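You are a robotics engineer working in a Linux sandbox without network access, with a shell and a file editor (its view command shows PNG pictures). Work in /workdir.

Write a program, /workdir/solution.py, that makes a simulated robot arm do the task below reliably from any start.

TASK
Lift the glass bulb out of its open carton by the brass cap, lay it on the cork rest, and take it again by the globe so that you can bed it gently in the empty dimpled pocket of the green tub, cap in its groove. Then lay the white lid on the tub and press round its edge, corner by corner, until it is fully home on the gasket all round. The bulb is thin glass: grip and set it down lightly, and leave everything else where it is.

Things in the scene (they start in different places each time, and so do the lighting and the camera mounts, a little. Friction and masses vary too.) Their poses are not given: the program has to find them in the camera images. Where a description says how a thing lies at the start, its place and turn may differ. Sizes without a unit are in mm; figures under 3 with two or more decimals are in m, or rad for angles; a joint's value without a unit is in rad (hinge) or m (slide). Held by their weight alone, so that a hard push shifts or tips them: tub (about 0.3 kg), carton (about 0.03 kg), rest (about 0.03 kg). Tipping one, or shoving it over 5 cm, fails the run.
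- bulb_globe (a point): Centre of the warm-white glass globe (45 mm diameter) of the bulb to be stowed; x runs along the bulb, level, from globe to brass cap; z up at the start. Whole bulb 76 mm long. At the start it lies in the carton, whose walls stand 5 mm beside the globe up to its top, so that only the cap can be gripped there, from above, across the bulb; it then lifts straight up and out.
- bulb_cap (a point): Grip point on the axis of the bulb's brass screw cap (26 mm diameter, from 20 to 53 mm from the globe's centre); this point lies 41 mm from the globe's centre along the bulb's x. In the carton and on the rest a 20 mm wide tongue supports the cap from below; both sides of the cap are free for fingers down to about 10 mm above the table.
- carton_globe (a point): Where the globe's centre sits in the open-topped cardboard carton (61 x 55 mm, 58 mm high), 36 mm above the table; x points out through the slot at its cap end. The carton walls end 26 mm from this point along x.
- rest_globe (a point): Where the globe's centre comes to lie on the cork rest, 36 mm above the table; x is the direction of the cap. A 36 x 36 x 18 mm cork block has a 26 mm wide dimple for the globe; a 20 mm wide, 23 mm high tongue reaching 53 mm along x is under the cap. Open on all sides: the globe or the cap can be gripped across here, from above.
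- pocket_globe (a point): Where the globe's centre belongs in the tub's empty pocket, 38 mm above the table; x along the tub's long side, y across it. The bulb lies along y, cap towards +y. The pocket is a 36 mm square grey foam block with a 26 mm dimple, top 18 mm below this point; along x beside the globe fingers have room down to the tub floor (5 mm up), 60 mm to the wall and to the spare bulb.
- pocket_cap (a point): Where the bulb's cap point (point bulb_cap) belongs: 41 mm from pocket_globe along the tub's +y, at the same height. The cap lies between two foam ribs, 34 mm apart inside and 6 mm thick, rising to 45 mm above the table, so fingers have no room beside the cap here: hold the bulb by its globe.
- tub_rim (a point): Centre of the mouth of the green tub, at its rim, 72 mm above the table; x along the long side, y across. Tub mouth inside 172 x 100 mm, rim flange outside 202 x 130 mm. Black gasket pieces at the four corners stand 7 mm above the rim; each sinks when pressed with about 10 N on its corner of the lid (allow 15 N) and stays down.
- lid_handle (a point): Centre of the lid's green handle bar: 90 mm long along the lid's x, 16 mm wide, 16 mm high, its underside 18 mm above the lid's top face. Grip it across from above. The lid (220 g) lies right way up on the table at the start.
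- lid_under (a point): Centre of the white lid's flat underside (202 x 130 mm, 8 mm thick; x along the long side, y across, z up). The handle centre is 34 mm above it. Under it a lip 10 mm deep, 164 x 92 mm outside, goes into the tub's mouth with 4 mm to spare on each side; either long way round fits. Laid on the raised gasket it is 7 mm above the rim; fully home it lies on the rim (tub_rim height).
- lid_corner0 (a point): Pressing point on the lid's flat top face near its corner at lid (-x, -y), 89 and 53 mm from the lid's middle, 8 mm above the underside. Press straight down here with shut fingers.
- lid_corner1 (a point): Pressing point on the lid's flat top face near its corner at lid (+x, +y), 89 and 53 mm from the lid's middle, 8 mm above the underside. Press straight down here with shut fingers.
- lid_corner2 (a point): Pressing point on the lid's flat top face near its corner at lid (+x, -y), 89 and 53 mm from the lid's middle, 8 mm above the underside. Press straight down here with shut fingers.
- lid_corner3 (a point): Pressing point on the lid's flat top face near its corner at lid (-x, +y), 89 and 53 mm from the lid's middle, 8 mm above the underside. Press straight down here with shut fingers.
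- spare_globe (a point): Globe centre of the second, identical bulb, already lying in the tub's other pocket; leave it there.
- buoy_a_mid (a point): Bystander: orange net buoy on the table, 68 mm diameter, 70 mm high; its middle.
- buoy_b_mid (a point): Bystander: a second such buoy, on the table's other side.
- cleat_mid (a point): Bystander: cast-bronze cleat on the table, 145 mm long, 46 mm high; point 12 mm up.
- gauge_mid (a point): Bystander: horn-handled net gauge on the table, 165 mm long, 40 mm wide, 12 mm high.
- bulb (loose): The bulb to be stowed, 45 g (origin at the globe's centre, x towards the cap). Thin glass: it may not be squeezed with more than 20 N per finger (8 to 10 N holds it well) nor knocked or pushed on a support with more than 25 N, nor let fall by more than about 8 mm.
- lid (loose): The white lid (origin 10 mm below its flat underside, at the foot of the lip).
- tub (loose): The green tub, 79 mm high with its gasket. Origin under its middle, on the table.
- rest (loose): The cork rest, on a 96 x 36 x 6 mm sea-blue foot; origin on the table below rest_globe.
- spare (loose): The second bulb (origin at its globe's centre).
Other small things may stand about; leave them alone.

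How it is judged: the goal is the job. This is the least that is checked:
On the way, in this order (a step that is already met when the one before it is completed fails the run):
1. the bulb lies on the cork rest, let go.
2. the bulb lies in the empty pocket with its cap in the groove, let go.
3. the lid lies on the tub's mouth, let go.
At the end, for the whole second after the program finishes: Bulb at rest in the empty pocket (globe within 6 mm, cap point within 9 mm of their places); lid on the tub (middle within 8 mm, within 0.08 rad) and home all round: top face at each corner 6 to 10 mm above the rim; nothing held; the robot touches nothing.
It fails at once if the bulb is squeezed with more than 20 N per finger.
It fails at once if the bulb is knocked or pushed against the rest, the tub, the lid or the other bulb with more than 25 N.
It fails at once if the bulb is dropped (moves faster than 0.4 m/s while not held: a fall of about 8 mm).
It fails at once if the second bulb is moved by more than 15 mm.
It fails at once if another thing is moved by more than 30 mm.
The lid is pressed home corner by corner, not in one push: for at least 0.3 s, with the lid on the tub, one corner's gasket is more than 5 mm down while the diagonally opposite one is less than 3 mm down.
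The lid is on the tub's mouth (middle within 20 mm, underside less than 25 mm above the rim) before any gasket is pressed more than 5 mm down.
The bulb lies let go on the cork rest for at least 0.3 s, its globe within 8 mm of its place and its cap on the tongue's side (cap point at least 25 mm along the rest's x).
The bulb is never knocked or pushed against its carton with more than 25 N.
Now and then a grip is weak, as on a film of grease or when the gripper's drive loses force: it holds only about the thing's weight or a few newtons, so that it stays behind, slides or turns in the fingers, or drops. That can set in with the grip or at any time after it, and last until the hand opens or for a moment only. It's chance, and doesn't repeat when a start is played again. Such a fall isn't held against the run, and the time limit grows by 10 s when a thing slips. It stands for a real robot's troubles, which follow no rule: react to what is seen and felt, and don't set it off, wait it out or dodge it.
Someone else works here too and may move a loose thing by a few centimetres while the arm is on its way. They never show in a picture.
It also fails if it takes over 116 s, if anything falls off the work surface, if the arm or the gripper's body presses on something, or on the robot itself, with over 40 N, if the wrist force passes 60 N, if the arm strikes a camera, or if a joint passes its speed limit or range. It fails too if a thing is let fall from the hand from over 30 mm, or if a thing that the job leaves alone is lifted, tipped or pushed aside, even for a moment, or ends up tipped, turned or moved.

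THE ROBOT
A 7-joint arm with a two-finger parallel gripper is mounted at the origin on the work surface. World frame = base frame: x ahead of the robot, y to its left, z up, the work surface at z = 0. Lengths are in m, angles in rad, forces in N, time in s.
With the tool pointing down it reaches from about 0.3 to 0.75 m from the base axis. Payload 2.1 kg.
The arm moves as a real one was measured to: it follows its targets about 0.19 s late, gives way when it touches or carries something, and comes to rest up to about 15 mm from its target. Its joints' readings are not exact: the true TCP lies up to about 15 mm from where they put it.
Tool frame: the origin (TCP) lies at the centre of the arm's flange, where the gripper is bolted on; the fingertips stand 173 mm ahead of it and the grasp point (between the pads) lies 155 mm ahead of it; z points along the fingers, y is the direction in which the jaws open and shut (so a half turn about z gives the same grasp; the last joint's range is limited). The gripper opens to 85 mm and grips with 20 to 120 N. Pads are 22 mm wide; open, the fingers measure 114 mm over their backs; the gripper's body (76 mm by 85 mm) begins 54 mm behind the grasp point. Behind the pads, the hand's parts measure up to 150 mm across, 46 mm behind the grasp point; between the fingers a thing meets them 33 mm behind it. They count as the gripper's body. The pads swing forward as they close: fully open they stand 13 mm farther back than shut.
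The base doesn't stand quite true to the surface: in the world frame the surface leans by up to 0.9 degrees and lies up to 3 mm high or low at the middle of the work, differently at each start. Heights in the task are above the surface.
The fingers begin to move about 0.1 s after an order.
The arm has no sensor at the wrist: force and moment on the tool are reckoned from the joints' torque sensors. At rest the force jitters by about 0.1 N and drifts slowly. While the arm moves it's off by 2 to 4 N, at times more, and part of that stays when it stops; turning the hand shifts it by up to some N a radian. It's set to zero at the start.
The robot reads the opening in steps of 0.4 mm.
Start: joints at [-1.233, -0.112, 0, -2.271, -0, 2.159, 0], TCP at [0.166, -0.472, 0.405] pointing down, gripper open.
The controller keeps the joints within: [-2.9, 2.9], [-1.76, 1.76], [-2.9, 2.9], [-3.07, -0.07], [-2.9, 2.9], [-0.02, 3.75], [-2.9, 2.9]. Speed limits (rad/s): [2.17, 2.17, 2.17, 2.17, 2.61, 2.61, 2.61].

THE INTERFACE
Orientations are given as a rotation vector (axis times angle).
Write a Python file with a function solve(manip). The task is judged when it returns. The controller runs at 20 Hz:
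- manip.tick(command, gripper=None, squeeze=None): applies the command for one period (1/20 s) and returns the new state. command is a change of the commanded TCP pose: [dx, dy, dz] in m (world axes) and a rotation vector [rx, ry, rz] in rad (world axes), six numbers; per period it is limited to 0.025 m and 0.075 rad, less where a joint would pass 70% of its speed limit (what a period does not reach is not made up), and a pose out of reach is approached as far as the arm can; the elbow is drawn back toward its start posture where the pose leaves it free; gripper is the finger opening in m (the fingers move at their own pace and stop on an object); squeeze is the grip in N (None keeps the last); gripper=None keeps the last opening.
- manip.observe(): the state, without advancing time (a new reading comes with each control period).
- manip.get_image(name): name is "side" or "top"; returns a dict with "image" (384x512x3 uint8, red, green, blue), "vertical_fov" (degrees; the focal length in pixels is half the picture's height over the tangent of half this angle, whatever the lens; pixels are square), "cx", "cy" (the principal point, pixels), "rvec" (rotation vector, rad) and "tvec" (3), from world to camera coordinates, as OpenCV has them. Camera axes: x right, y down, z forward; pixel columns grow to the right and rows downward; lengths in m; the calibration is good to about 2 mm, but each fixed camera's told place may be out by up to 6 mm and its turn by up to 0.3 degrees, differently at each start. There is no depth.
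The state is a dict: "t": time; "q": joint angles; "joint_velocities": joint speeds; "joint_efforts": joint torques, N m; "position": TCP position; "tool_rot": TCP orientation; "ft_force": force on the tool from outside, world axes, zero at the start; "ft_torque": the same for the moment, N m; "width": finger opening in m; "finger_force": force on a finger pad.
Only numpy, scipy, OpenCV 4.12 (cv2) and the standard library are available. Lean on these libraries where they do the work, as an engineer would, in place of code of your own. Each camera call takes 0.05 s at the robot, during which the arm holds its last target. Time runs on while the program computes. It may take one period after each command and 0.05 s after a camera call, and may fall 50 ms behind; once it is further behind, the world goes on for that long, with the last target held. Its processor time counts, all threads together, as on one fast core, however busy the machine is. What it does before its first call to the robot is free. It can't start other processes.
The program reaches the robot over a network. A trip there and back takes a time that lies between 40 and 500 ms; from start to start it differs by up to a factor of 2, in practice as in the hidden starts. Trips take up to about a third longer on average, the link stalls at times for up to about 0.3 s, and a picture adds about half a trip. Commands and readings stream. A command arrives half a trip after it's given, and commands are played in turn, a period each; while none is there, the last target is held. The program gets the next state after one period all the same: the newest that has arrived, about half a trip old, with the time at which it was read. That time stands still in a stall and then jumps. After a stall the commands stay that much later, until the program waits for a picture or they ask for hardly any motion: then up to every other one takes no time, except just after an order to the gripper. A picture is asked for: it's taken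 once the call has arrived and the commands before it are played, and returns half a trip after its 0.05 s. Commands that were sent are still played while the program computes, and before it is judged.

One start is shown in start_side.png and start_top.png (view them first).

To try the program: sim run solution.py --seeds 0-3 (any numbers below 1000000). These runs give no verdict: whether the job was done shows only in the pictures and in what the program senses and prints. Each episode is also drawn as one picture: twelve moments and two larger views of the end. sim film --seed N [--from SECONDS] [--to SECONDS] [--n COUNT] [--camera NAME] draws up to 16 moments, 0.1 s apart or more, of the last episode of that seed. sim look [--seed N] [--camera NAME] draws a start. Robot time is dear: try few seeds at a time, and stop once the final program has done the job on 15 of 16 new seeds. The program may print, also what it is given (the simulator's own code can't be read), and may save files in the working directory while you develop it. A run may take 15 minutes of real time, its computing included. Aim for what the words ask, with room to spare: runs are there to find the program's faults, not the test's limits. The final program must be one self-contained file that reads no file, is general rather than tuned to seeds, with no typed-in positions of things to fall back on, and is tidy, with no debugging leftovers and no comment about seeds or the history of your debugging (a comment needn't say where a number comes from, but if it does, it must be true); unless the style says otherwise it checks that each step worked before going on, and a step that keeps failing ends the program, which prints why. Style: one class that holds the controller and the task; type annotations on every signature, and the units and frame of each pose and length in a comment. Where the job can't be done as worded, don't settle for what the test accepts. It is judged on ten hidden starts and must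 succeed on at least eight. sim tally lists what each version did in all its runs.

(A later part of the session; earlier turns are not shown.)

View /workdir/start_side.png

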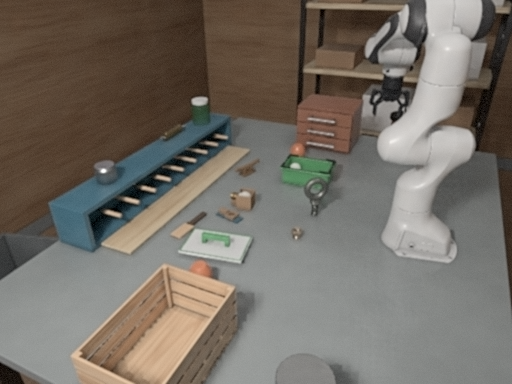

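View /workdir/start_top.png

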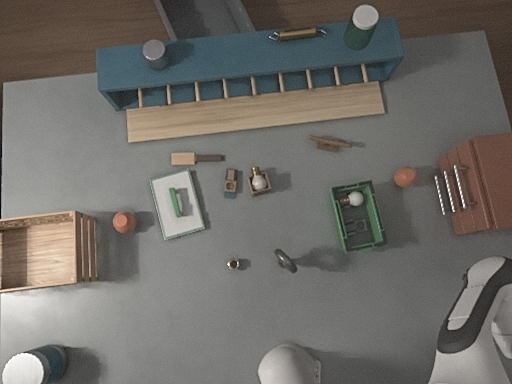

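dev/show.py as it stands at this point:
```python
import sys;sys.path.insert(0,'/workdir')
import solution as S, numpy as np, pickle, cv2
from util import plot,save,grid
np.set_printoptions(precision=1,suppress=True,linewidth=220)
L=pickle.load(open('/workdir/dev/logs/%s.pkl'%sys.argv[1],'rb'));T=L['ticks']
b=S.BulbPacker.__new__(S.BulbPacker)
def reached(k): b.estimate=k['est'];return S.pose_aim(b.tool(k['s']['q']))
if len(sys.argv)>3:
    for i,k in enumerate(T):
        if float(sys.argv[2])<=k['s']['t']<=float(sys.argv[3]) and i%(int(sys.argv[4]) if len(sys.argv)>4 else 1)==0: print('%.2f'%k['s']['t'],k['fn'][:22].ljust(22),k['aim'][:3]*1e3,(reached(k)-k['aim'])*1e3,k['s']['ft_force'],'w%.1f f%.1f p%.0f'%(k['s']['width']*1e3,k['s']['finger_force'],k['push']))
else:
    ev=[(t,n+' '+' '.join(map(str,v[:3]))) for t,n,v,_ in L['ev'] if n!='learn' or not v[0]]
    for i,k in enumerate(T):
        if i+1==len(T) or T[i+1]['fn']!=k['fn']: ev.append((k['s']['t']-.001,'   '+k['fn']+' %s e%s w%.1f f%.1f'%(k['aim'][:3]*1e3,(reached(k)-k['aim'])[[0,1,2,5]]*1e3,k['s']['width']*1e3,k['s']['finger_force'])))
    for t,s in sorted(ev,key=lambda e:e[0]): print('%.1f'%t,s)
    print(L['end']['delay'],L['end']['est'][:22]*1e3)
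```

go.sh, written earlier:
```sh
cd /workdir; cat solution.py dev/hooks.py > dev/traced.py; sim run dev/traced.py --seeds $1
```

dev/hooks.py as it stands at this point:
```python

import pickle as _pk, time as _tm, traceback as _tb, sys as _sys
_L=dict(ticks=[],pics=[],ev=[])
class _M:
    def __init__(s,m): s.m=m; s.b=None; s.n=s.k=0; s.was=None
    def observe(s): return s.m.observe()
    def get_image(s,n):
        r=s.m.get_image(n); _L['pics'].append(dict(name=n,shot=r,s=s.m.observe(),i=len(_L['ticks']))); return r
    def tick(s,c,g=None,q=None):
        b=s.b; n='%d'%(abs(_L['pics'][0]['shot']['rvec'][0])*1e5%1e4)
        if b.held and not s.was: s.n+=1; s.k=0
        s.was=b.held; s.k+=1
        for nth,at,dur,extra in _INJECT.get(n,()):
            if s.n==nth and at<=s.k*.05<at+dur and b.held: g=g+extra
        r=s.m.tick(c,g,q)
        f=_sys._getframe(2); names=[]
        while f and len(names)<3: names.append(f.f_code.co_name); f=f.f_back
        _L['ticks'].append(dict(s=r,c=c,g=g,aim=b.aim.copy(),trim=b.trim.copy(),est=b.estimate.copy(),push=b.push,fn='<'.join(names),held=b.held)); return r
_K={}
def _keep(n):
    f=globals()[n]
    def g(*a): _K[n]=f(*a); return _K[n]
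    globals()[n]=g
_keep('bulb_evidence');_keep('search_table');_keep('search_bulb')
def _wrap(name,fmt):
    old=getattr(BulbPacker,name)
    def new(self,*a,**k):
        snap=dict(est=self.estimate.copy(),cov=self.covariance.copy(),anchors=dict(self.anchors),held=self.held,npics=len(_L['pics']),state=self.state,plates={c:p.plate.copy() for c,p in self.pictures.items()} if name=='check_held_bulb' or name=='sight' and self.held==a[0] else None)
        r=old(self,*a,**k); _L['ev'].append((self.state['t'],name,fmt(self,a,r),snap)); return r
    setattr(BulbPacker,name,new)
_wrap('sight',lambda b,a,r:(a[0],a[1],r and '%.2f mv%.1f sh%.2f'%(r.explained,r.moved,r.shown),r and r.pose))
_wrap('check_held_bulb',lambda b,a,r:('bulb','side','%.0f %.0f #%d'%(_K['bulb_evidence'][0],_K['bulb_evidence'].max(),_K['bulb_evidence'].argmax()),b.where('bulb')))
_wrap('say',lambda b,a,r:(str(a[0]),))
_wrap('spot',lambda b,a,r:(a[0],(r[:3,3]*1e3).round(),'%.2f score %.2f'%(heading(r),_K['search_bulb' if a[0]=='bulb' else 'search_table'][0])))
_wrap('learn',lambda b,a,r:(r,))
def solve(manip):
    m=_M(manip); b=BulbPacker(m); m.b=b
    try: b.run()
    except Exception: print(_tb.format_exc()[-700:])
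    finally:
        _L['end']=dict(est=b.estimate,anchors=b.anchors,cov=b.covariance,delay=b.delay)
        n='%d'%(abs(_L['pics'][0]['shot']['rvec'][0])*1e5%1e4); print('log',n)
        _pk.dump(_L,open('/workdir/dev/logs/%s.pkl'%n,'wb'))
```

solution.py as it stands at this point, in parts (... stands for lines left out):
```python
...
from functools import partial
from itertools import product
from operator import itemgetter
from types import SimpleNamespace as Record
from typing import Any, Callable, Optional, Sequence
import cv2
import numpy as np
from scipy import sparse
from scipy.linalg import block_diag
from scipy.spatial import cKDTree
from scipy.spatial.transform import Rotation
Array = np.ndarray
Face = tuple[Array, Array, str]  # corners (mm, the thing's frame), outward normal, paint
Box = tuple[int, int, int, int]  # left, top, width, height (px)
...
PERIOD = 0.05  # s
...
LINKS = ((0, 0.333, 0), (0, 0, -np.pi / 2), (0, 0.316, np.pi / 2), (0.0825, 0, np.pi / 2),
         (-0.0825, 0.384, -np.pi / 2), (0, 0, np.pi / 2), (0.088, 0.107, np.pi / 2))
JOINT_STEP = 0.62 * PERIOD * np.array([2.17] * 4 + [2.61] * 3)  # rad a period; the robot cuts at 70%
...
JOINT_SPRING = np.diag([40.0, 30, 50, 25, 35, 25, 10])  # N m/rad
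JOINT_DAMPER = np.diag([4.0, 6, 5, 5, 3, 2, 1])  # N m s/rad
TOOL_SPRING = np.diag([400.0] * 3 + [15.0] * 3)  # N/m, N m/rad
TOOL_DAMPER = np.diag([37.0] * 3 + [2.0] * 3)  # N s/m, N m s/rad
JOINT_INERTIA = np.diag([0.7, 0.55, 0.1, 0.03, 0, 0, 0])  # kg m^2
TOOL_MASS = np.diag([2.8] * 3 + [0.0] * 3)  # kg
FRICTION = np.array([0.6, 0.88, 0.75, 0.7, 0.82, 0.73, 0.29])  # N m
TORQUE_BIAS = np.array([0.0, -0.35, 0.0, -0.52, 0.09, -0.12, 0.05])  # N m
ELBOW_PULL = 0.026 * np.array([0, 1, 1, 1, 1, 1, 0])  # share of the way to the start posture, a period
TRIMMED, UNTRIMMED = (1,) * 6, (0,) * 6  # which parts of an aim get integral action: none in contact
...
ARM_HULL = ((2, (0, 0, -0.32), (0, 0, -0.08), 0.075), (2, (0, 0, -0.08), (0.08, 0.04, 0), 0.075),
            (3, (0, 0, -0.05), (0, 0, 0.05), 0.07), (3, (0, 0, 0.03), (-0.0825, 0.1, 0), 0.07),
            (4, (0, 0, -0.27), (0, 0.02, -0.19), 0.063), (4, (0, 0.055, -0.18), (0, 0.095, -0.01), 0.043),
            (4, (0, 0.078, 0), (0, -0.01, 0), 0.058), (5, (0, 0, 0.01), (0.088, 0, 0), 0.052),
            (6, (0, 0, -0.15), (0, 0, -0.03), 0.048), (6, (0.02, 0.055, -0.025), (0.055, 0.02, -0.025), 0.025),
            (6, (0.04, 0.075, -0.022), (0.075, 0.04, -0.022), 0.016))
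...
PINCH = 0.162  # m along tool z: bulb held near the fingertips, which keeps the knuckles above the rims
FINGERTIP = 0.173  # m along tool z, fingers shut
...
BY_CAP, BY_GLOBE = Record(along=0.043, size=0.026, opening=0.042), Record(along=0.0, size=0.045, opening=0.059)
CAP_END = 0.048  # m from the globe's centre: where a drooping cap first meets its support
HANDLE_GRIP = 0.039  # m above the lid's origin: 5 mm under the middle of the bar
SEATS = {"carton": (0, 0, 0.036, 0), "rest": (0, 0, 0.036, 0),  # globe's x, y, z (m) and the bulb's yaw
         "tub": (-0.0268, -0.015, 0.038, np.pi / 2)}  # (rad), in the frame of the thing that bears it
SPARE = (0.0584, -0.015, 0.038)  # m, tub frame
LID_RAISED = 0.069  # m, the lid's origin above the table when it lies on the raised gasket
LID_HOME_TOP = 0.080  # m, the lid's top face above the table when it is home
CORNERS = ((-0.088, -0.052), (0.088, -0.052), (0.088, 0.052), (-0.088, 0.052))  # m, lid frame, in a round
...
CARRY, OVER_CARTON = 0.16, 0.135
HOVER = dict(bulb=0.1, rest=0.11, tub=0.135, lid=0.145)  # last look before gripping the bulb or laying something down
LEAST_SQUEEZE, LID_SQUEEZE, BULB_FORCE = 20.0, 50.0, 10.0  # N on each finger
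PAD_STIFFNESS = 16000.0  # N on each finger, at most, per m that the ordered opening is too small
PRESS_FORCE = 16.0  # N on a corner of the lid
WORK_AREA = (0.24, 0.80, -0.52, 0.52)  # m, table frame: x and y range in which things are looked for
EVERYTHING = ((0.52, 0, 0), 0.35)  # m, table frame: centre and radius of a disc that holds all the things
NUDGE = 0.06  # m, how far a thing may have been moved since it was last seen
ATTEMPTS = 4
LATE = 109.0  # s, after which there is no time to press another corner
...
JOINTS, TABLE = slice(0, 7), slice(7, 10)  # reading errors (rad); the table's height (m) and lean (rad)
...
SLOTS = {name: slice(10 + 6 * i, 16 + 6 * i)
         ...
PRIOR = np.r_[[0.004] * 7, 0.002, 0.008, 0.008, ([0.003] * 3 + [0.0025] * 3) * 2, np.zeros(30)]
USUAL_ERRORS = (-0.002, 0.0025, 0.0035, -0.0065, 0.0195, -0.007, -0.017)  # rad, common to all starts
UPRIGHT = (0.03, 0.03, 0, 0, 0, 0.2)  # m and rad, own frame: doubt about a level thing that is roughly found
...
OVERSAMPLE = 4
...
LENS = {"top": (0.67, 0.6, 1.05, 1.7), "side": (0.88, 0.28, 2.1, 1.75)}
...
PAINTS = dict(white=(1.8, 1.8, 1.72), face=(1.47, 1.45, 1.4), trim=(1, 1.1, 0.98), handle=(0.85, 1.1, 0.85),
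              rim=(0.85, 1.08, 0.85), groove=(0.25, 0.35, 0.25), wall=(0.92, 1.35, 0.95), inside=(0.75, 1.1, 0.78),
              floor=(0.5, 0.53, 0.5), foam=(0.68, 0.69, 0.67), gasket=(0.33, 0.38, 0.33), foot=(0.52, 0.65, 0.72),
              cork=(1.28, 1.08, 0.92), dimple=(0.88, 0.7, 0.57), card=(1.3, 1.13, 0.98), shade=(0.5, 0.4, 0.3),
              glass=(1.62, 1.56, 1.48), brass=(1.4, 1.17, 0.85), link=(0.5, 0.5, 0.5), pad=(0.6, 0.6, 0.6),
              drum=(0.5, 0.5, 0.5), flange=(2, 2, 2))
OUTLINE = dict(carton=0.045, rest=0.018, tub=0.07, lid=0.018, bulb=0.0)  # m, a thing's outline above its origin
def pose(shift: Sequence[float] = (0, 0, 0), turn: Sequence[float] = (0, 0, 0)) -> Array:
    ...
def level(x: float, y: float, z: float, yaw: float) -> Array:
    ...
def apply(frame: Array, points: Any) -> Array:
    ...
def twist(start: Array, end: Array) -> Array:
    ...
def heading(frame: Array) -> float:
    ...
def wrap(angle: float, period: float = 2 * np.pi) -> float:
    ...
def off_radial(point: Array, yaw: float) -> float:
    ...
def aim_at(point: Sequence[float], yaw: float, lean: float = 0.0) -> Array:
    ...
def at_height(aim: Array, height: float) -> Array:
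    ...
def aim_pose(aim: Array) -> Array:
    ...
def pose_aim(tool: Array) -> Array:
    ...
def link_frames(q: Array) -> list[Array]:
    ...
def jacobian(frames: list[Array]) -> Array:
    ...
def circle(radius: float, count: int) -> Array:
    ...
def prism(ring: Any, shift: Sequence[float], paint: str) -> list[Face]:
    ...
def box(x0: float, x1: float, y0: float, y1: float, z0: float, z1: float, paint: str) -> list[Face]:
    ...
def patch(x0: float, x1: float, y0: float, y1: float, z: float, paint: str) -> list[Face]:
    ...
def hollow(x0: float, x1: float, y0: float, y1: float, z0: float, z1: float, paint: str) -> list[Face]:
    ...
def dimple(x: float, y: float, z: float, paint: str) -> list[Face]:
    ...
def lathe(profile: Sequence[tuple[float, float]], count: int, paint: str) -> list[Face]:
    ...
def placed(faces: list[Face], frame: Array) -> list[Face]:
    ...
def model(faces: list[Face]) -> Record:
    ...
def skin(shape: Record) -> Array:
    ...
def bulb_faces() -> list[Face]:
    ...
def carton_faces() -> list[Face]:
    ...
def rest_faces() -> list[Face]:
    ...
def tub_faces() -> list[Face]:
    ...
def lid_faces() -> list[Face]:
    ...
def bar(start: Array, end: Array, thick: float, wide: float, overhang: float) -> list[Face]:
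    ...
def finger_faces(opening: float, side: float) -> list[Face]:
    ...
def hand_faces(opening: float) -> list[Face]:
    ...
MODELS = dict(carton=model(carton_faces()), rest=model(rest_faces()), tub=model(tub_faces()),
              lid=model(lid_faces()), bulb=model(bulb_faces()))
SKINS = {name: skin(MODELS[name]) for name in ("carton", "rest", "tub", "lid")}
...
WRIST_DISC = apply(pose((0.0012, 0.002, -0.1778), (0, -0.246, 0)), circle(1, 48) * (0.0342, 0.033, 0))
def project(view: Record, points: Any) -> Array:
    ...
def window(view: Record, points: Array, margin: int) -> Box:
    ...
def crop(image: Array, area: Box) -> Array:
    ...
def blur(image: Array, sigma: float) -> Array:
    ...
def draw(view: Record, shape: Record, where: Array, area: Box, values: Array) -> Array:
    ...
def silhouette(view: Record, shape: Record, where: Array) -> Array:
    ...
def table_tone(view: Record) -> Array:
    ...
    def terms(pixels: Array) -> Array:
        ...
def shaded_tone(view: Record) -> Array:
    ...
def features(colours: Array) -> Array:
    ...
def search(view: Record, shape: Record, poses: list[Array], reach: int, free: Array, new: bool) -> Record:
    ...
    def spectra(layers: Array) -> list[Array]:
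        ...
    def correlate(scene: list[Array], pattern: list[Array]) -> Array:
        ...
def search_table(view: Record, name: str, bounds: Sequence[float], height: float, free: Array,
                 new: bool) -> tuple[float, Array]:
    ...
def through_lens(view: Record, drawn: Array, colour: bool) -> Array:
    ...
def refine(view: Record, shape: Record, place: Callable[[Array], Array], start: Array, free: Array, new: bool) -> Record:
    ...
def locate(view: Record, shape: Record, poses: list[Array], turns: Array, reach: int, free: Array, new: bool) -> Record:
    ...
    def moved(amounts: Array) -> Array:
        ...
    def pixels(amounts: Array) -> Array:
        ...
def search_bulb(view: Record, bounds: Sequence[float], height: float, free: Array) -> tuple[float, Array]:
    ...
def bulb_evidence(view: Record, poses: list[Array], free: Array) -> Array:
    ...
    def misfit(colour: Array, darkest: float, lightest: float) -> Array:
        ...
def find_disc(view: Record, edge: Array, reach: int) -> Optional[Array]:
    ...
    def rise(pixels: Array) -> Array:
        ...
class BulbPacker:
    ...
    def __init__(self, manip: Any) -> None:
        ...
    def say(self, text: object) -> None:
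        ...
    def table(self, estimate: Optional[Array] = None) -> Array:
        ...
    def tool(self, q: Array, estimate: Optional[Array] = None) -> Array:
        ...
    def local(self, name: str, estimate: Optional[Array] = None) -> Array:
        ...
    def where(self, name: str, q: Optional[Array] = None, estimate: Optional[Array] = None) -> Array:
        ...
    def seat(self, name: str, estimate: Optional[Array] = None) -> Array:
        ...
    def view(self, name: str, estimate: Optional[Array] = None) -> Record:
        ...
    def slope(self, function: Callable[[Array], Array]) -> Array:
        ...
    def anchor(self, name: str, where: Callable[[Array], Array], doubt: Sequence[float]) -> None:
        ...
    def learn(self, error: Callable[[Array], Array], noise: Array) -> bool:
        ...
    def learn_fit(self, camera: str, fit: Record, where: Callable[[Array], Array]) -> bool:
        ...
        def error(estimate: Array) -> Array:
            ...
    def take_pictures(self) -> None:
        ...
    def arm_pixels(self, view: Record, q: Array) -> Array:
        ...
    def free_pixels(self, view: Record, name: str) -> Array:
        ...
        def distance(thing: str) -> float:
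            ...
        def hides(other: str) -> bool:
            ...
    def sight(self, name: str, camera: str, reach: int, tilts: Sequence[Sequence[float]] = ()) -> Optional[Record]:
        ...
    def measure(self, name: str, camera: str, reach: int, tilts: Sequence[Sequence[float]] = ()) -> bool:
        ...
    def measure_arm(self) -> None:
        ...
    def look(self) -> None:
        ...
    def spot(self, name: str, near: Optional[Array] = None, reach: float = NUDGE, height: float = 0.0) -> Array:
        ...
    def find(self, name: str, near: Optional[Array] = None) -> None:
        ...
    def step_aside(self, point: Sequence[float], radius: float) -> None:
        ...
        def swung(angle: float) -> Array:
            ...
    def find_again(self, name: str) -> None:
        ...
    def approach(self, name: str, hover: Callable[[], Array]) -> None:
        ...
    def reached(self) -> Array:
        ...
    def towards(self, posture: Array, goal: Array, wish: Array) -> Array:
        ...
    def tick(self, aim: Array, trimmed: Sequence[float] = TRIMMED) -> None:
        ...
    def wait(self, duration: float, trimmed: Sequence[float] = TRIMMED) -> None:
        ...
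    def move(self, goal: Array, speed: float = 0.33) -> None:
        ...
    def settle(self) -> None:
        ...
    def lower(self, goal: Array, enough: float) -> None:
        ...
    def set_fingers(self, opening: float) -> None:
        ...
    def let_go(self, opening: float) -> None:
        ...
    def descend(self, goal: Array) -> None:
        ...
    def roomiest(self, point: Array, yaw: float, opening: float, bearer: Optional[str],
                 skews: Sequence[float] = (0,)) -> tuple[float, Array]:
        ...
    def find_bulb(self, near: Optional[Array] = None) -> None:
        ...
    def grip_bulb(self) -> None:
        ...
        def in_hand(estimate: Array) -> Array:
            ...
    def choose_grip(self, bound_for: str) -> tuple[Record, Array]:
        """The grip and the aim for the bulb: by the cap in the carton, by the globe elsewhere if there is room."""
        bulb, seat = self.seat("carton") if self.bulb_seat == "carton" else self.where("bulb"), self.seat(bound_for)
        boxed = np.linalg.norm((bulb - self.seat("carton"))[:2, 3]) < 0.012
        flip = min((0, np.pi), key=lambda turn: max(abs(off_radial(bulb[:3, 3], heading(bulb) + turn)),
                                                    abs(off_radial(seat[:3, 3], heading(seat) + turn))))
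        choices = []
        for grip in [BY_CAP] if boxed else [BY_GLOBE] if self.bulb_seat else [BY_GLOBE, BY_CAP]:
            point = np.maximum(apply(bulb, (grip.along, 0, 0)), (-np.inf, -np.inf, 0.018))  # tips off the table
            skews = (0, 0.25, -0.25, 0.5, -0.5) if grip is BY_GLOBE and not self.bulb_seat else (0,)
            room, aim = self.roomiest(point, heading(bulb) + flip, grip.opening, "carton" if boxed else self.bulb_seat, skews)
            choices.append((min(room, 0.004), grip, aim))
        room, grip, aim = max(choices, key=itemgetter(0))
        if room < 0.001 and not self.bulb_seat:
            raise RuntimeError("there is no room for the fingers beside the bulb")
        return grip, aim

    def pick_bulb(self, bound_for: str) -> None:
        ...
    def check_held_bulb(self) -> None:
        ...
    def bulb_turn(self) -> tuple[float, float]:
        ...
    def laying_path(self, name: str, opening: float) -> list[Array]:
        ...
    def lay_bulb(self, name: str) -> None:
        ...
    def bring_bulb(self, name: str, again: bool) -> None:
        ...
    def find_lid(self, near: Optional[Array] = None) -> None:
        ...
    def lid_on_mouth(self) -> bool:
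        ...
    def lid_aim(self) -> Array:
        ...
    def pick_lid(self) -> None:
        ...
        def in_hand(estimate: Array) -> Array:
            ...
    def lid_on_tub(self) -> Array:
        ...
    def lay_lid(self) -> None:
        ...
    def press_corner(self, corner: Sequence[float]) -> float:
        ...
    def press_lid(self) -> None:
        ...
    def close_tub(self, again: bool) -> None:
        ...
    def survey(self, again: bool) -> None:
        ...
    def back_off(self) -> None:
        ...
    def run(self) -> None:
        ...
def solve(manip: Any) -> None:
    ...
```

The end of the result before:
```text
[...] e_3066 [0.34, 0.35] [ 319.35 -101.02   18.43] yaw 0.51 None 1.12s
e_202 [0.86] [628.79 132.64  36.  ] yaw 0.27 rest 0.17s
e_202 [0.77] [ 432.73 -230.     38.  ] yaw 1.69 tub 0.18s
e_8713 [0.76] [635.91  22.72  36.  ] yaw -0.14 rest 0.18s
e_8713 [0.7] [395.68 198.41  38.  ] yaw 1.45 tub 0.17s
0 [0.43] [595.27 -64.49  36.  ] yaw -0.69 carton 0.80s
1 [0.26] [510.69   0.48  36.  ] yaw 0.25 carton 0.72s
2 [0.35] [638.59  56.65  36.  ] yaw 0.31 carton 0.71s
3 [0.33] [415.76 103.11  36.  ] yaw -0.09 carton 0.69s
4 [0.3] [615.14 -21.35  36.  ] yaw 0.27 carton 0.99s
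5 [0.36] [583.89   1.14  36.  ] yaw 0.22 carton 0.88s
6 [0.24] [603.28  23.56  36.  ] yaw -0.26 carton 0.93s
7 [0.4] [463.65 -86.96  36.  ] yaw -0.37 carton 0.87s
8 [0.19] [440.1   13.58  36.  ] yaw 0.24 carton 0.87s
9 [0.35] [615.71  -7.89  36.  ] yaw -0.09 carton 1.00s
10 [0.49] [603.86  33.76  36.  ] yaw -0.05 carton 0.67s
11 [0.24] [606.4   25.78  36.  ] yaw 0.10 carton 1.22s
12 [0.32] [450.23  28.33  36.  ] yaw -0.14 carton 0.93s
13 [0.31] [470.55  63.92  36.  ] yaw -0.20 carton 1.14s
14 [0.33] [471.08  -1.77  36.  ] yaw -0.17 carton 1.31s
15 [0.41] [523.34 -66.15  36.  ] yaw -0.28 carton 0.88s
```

```bash
cd /workdir && python - <<'EOF'
s=open('solution.py').read()
a='''            point = np.maximum(apply(bulb, (grip.along, 0, 0)), (-np.inf, -np.inf, 0.018))  # tips off the table
'''
assert a in s
s=s.replace(a,'''            point = apply(bulb, (grip.along, 0, 0))
            point[2] = max(point[2], grip.size / 2, 0.018)  # keeps the fingertips off the table
''')
open('solution.py','w').write(s)
EOF
bash dev/go.sh 3,4,10,11 "'3066':[(1,1.0,.3,.00040)],'7786':[(1,1.0,.5,.00036)]"
```

```text
seed 3: ran (93.15 s, 3.16 s of it while the program computed)
  peaks (forces smoothed over 0.04 s; joint_speed as a share of its limit): {'wrist_N': 22.39, 'joint_speed': 0.57}; upsets: ['rest was moved 25 mm at 3.4 s']
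  printed:
     16.9 s: on a second look the rest is 23 mm from where it was
     22.2 s: on a second look the rest is 0 mm from where it was
     28.3 s: the bulb is set down +1.6 mm from the expected height
     31.6 s: the bulb lies 1 mm and +0.06 rad from its seat on the rest
     46.7 s: the bulb is set down +0.7 mm from the expected height
     49.8 s: the bulb lies 2 mm and -0.10 rad from its seat on the tub
     65.1 s: the lid is set down +0.4 mm from the expected height
     68.3 s: the lid lies at [-0.  -1.2 68.7] mm and -0.000 rad in the tub's frame
     90.9 s: pressed in turn, the corners were [-0.1  1.2  1.3 -1.  -1.3  0.4  0.8 -1. ] mm above home
     91.5 s: done
    log 3066
seed 4: ran (84.72 s, 2.74 s of it while the program computed)
  peaks (forces smoothed over 0.04 s; joint_speed as a share of its limit): {'wrist_N': 21.33, 'joint_speed': 0.58}
  printed:
     18.1 s: the bulb is set down +1.3 mm from the expected height
     21.5 s: the bulb lies 2 mm and -0.13 rad from its seat on the rest
     37.1 s: the bulb is set down +1.8 mm from the expected height
     41.0 s: the bulb lies 2 mm and +0.01 rad from its seat on the tub
     56.3 s: the lid is set down -0.6 mm from the expected height
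     59.6 s: the lid lies at [ 0.2  1.  68.2] mm and +0.003 rad in the tub's frame
     82.4 s: pressed in turn, the corners were [ 0.8 -1.5 -2.2 -0.7 -0.5 -2.5 -2.8 -0.8] mm above home
     82.9 s: done
    log 7786
seed 10: ran (90.19 s, 2.12 s of it while the program computed)
  peaks (forces smoothed over 0.04 s; joint_speed as a share of its limit): {'wrist_N': 22.78, 'joint_speed': 0.59}
  printed:
     19.1 s: the bulb is set down +0.9 mm from the expected height
     22.8 s: the bulb lies 2 mm and +0.12 rad from its seat on the rest
     40.6 s: the bulb is set down +0.7 mm from the expected height
     44.4 s: the bulb lies 2 mm and +0.01 rad from its seat on the tub
     61.4 s: the lid is set down +1.0 mm from the expected height
     64.9 s: the lid lies at [-0.6  2.1 69.8] mm and +0.005 rad in the tub's frame
     88.1 s: pressed in turn, the corners were [ 1.9  0.  -0.9  0.4  0.7 -1.  -1.4  0.3] mm above home
     88.6 s: done
    log 7969
seed 11: ran (85.14 s, 2.0 s of it while the program computed)
  peaks (forces smoothed over 0.04 s; joint_speed as a share of its limit): {'wrist_N': 22.86, 'joint_speed': 0.57}
  printed:
     17.9 s: the bulb is set down -0.9 mm from the expected height
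     21.2 s: the bulb lies 2 mm and +0.08 rad from its seat on the rest
     37.4 s: the bulb is set down +0.6 mm from the expected height
     40.9 s: the bulb lies 2 mm and +0.02 rad from its seat on the tub
     56.4 s: the lid is set down -1.6 mm from the expected height
     59.7 s: the lid lies at [-0.1  1.8 67.3] mm and +0.004 rad in the tub's frame
     83.1 s: pressed in turn, the corners were [-1.  -0.8 -1.4 -2.5 -2.4 -1.9 -2.  -2.5] mm above home
     83.7 s: done
    log 1113
seed 3 drawn, picture: /workdir/pics/film_51_3.png
seed 4 drawn, picture: /workdir/pics/film_51_4.png
seed 10 drawn, picture: /workdir/pics/film_51_10.png
seed 11 drawn, picture: /workdir/pics/film_51_11.png
4 run
```

```bash
cd /workdir; for n in 3066 7786 7969 1113; do cp dev/logs/$n.pkl dev/logs/g_$n.pkl; done; cd dev; export OMP_NUM_THREADS=1; for n in 3066 7786 7969 1113; do python show.py g_$n | awk '$1>2' | grep "sight\|check\|learn" | grep -v "top None" | cut -c1-50 | tr '\n' '|'; echo; echo; done
cd ..; python - <<'EOF'
h=open('dev/hooks.py').read()
h=h.replace("        r=s.m.tick(c,g,q)\n","        r=s.m.tick(c,g,q)\n        if r['t']>_INJECT.get('stop',1e9) or s.n>_INJECT.get('grips',99): raise KeyError('stop')\n")
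open('dev/hooks.py','w').write(h)
EOF
bash dev/go.sh 3,4,10,11 "'grips':1,'3066':[(1,1.0,.5,.00040)],'7786':[(1,1.0,.35,.00046)],'7969':[(1,1.0,.25,.0005)],'1113':[(1,1.0,.45,.00042)]" | grep -v "File\|~\|\^\|^ *$"
```

```text
7.3 sight carton side 0.94 mv0.2 sh1.00|14.3 sight rest side 0.89 mv6.2 sh0.37|16.9 sight rest top 0.72 mv0.1 sh1.00|16.9 sight rest side None|19.6 sight rest side None|22.2 sight rest top 0.73 mv0.1 sh1.00|22.2 sight rest side None|25.0 sight rest side None|25.0 check_held_bulb bulb side 120 120 #0|31.6 sight bulb top 0.97 mv0.1 sh1.00|31.6 sight bulb top 0.96 mv0.1 sh1.00|34.2 sight bulb side 0.99 mv0.6 sh0.63|43.0 sight tub side 0.93 mv0.3 sh0.96|43.0 check_held_bulb bulb side 105 105 #0|49.8 sight bulb top 0.96 mv1.1 sh1.00|49.8 sight bulb top 0.96 mv0.3 sh1.00|54.7 sight lid side 0.80 mv0.1 sh1.00|61.9 sight tub side 0.91 mv0.3 sh0.60|61.9 sight lid side 0.97 mv1.0 sh0.88|68.3 sight lid top 0.87 mv0.5 sh1.00|

7.4 sight carton side 0.94 mv0.0 sh1.00|14.8 sight rest side 0.96 mv0.1 sh1.00|14.8 check_held_bulb bulb side 123 123 #0|21.5 sight bulb top 0.87 mv1.5 sh1.00|21.5 sight bulb top 0.87 mv0.5 sh1.00|24.4 sight bulb side 0.96 mv0.5 sh1.00|33.4 sight tub side 0.96 mv0.2 sh0.97|33.4 check_held_bulb bulb side 38 38 #0|41.0 sight bulb top 0.98 mv0.6 sh1.00|41.0 sight bulb top 0.97 mv0.5 sh1.00|45.4 sight lid side 0.95 mv0.3 sh0.97|52.8 sight tub side 0.94 mv0.2 sh0.65|52.8 sight lid side 0.98 mv0.5 sh0.89|59.6 sight lid top 0.90 mv0.4 sh1.00|

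7.8 sight carton side 0.97 mv0.2 sh1.00|15.8 sight rest side 0.96 mv0.2 sh1.00|15.8 check_held_bulb bulb side 107 107 #0|22.8 sight bulb top 0.91 mv0.2 sh1.00|22.8 sight bulb top 0.94 mv0.7 sh1.00|25.8 sight bulb side 0.99 mv0.5 sh1.00|36.9 sight tub side 0.96 mv0.2 sh0.98|36.9 check_held_bulb bulb side 47 47 #4|44.4 sight bulb top 0.97 mv0.7 sh1.00|44.4 sight bulb top 0.97 mv0.6 sh1.00|49.5 sight lid side 0.93 mv0.2 sh0.97|57.8 sight tub side 0.94 mv0.1 sh0.65|57.8 sight lid side 0.99 mv0.6 sh0.88|64.9 sight lid top 0.93 mv0.6 sh1.00|

6.8 sight carton side 0.92 mv0.1 sh1.00|14.3 sight rest side 0.96 mv0.1 sh1.00|14.3 check_held_bulb bulb side 124 124 #0|21.2 sight bulb top 0.82 mv0.6 sh1.00|21.2 sight bulb top 0.89 mv0.7 sh1.00|24.3 sight bulb side 0.99 mv0.2 sh0.98|33.8 sight tub side 0.94 mv0.1 sh0.98|33.8 check_held_bulb bulb side 41 41 #0|40.9 sight bulb top 0.96 mv0.5 sh1.00|40.9 sight bulb top 0.96 mv0.4 sh1.00|45.4 sight lid side 0.96 mv0.1 sh0.96|52.9 sight tub side 0.88 mv0.2 sh0.65|52.9 sight lid side 0.98 mv0.8 sh0.89|59.7 sight lid top 0.82 mv0.7 sh1.00|

seed 3: ran (39.79 s, 1.77 s of it while the program computed)
  peaks (forces smoothed over 0.04 s; joint_speed as a share of its limit): {'wrist_N': 4.34, 'joint_speed': 0.5}; upsets: ['rest was moved 25 mm at 3.2 s']
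  printed:
     16.9 s: on a second look the rest is 24 mm from where it was
     22.1 s: on a second look the rest is 0 mm from where it was
     28.2 s: the bulb is set down +1.7 mm from the expected height
     31.4 s: the bulb lies 1 mm and +0.04 rad from its seat on the rest
        self.tick(np.r_[radius * np.cos(bearing), radius * np.sin(bearing), others])
        self.state = self.manip.tick(command, self.opening, self.squeeze)
        if r['t']>_INJECT.get('stop',1e9) or s.n>_INJECT.get('grips',99): raise KeyError('stop')
    KeyError: 'stop'
    log 3066
seed 4: ran (30.23 s, 1.38 s of it while the program computed)
  peaks (forces smoothed over 0.04 s; joint_speed as a share of its limit): {'wrist_N': 4.19, 'joint_speed': 0.56}
  printed:
     17.8 s: the bulb is set down +1.2 mm from the expected height
     21.2 s: the bulb lies 2 mm and -0.14 rad from its seat on the rest
        self.tick(np.r_[radius * np.cos(bearing), radius * np.sin(bearing), others])
        self.state = self.manip.tick(command, self.opening, self.squeeze)
        if r['t']>_INJECT.get('stop',1e9) or s.n>_INJECT.get('grips',99): raise KeyError('stop')
    KeyError: 'stop'
    log 7786
seed 10: ran (36.59 s, 1.2 s of it while the program computed)
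  peaks (forces smoothed over 0.04 s; joint_speed as a share of its limit): {'wrist_N': 6.12, 'joint_speed': 0.56}
  printed:
     15.3 s: the bulb has drooped by 1.2 rad and slid by 0 mm
     22.2 s: the bulb is set down -0.4 mm from the expected height
     25.9 s: the bulb lies 3 mm and +0.09 rad from its seat on the rest
        self.tick(np.r_[radius * np.cos(bearing), radius * np.sin(bearing), others])
        self.state = self.manip.tick(command, self.opening, self.squeeze)
        if r['t']>_INJECT.get('stop',1e9) or s.n>_INJECT.get('grips',99): raise KeyError('stop')
    KeyError: 'stop'
    log 7969
seed 11: ran (31.63 s, 1.74 s of it while the program computed)
  peaks (forces smoothed over 0.04 s; joint_speed as a share of its limit): {'wrist_N': 4.43, 'joint_speed': 0.57}
  printed:
     18.1 s: the bulb is set down -0.9 mm from the expected height
     21.5 s: the bulb lies 2 mm and +0.09 rad from its seat on the rest
        self.tick(np.r_[radius * np.cos(bearing), radius * np.sin(bearing), others])
        self.state = self.manip.tick(command, self.opening, self.squeeze)
        if r['t']>_INJECT.get('stop',1e9) or s.n>_INJECT.get('grips',99): raise KeyError('stop')
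    KeyError: 'stop'
    log 1113
seed 3 drawn, picture: /workdir/pics/film_55_3.png
seed 4 drawn, picture: /workdir/pics/film_55_4.png
seed 10 drawn, picture: /workdir/pics/film_55_10.png
seed 11 drawn, picture: /workdir/pics/film_55_11.png
4 run
```

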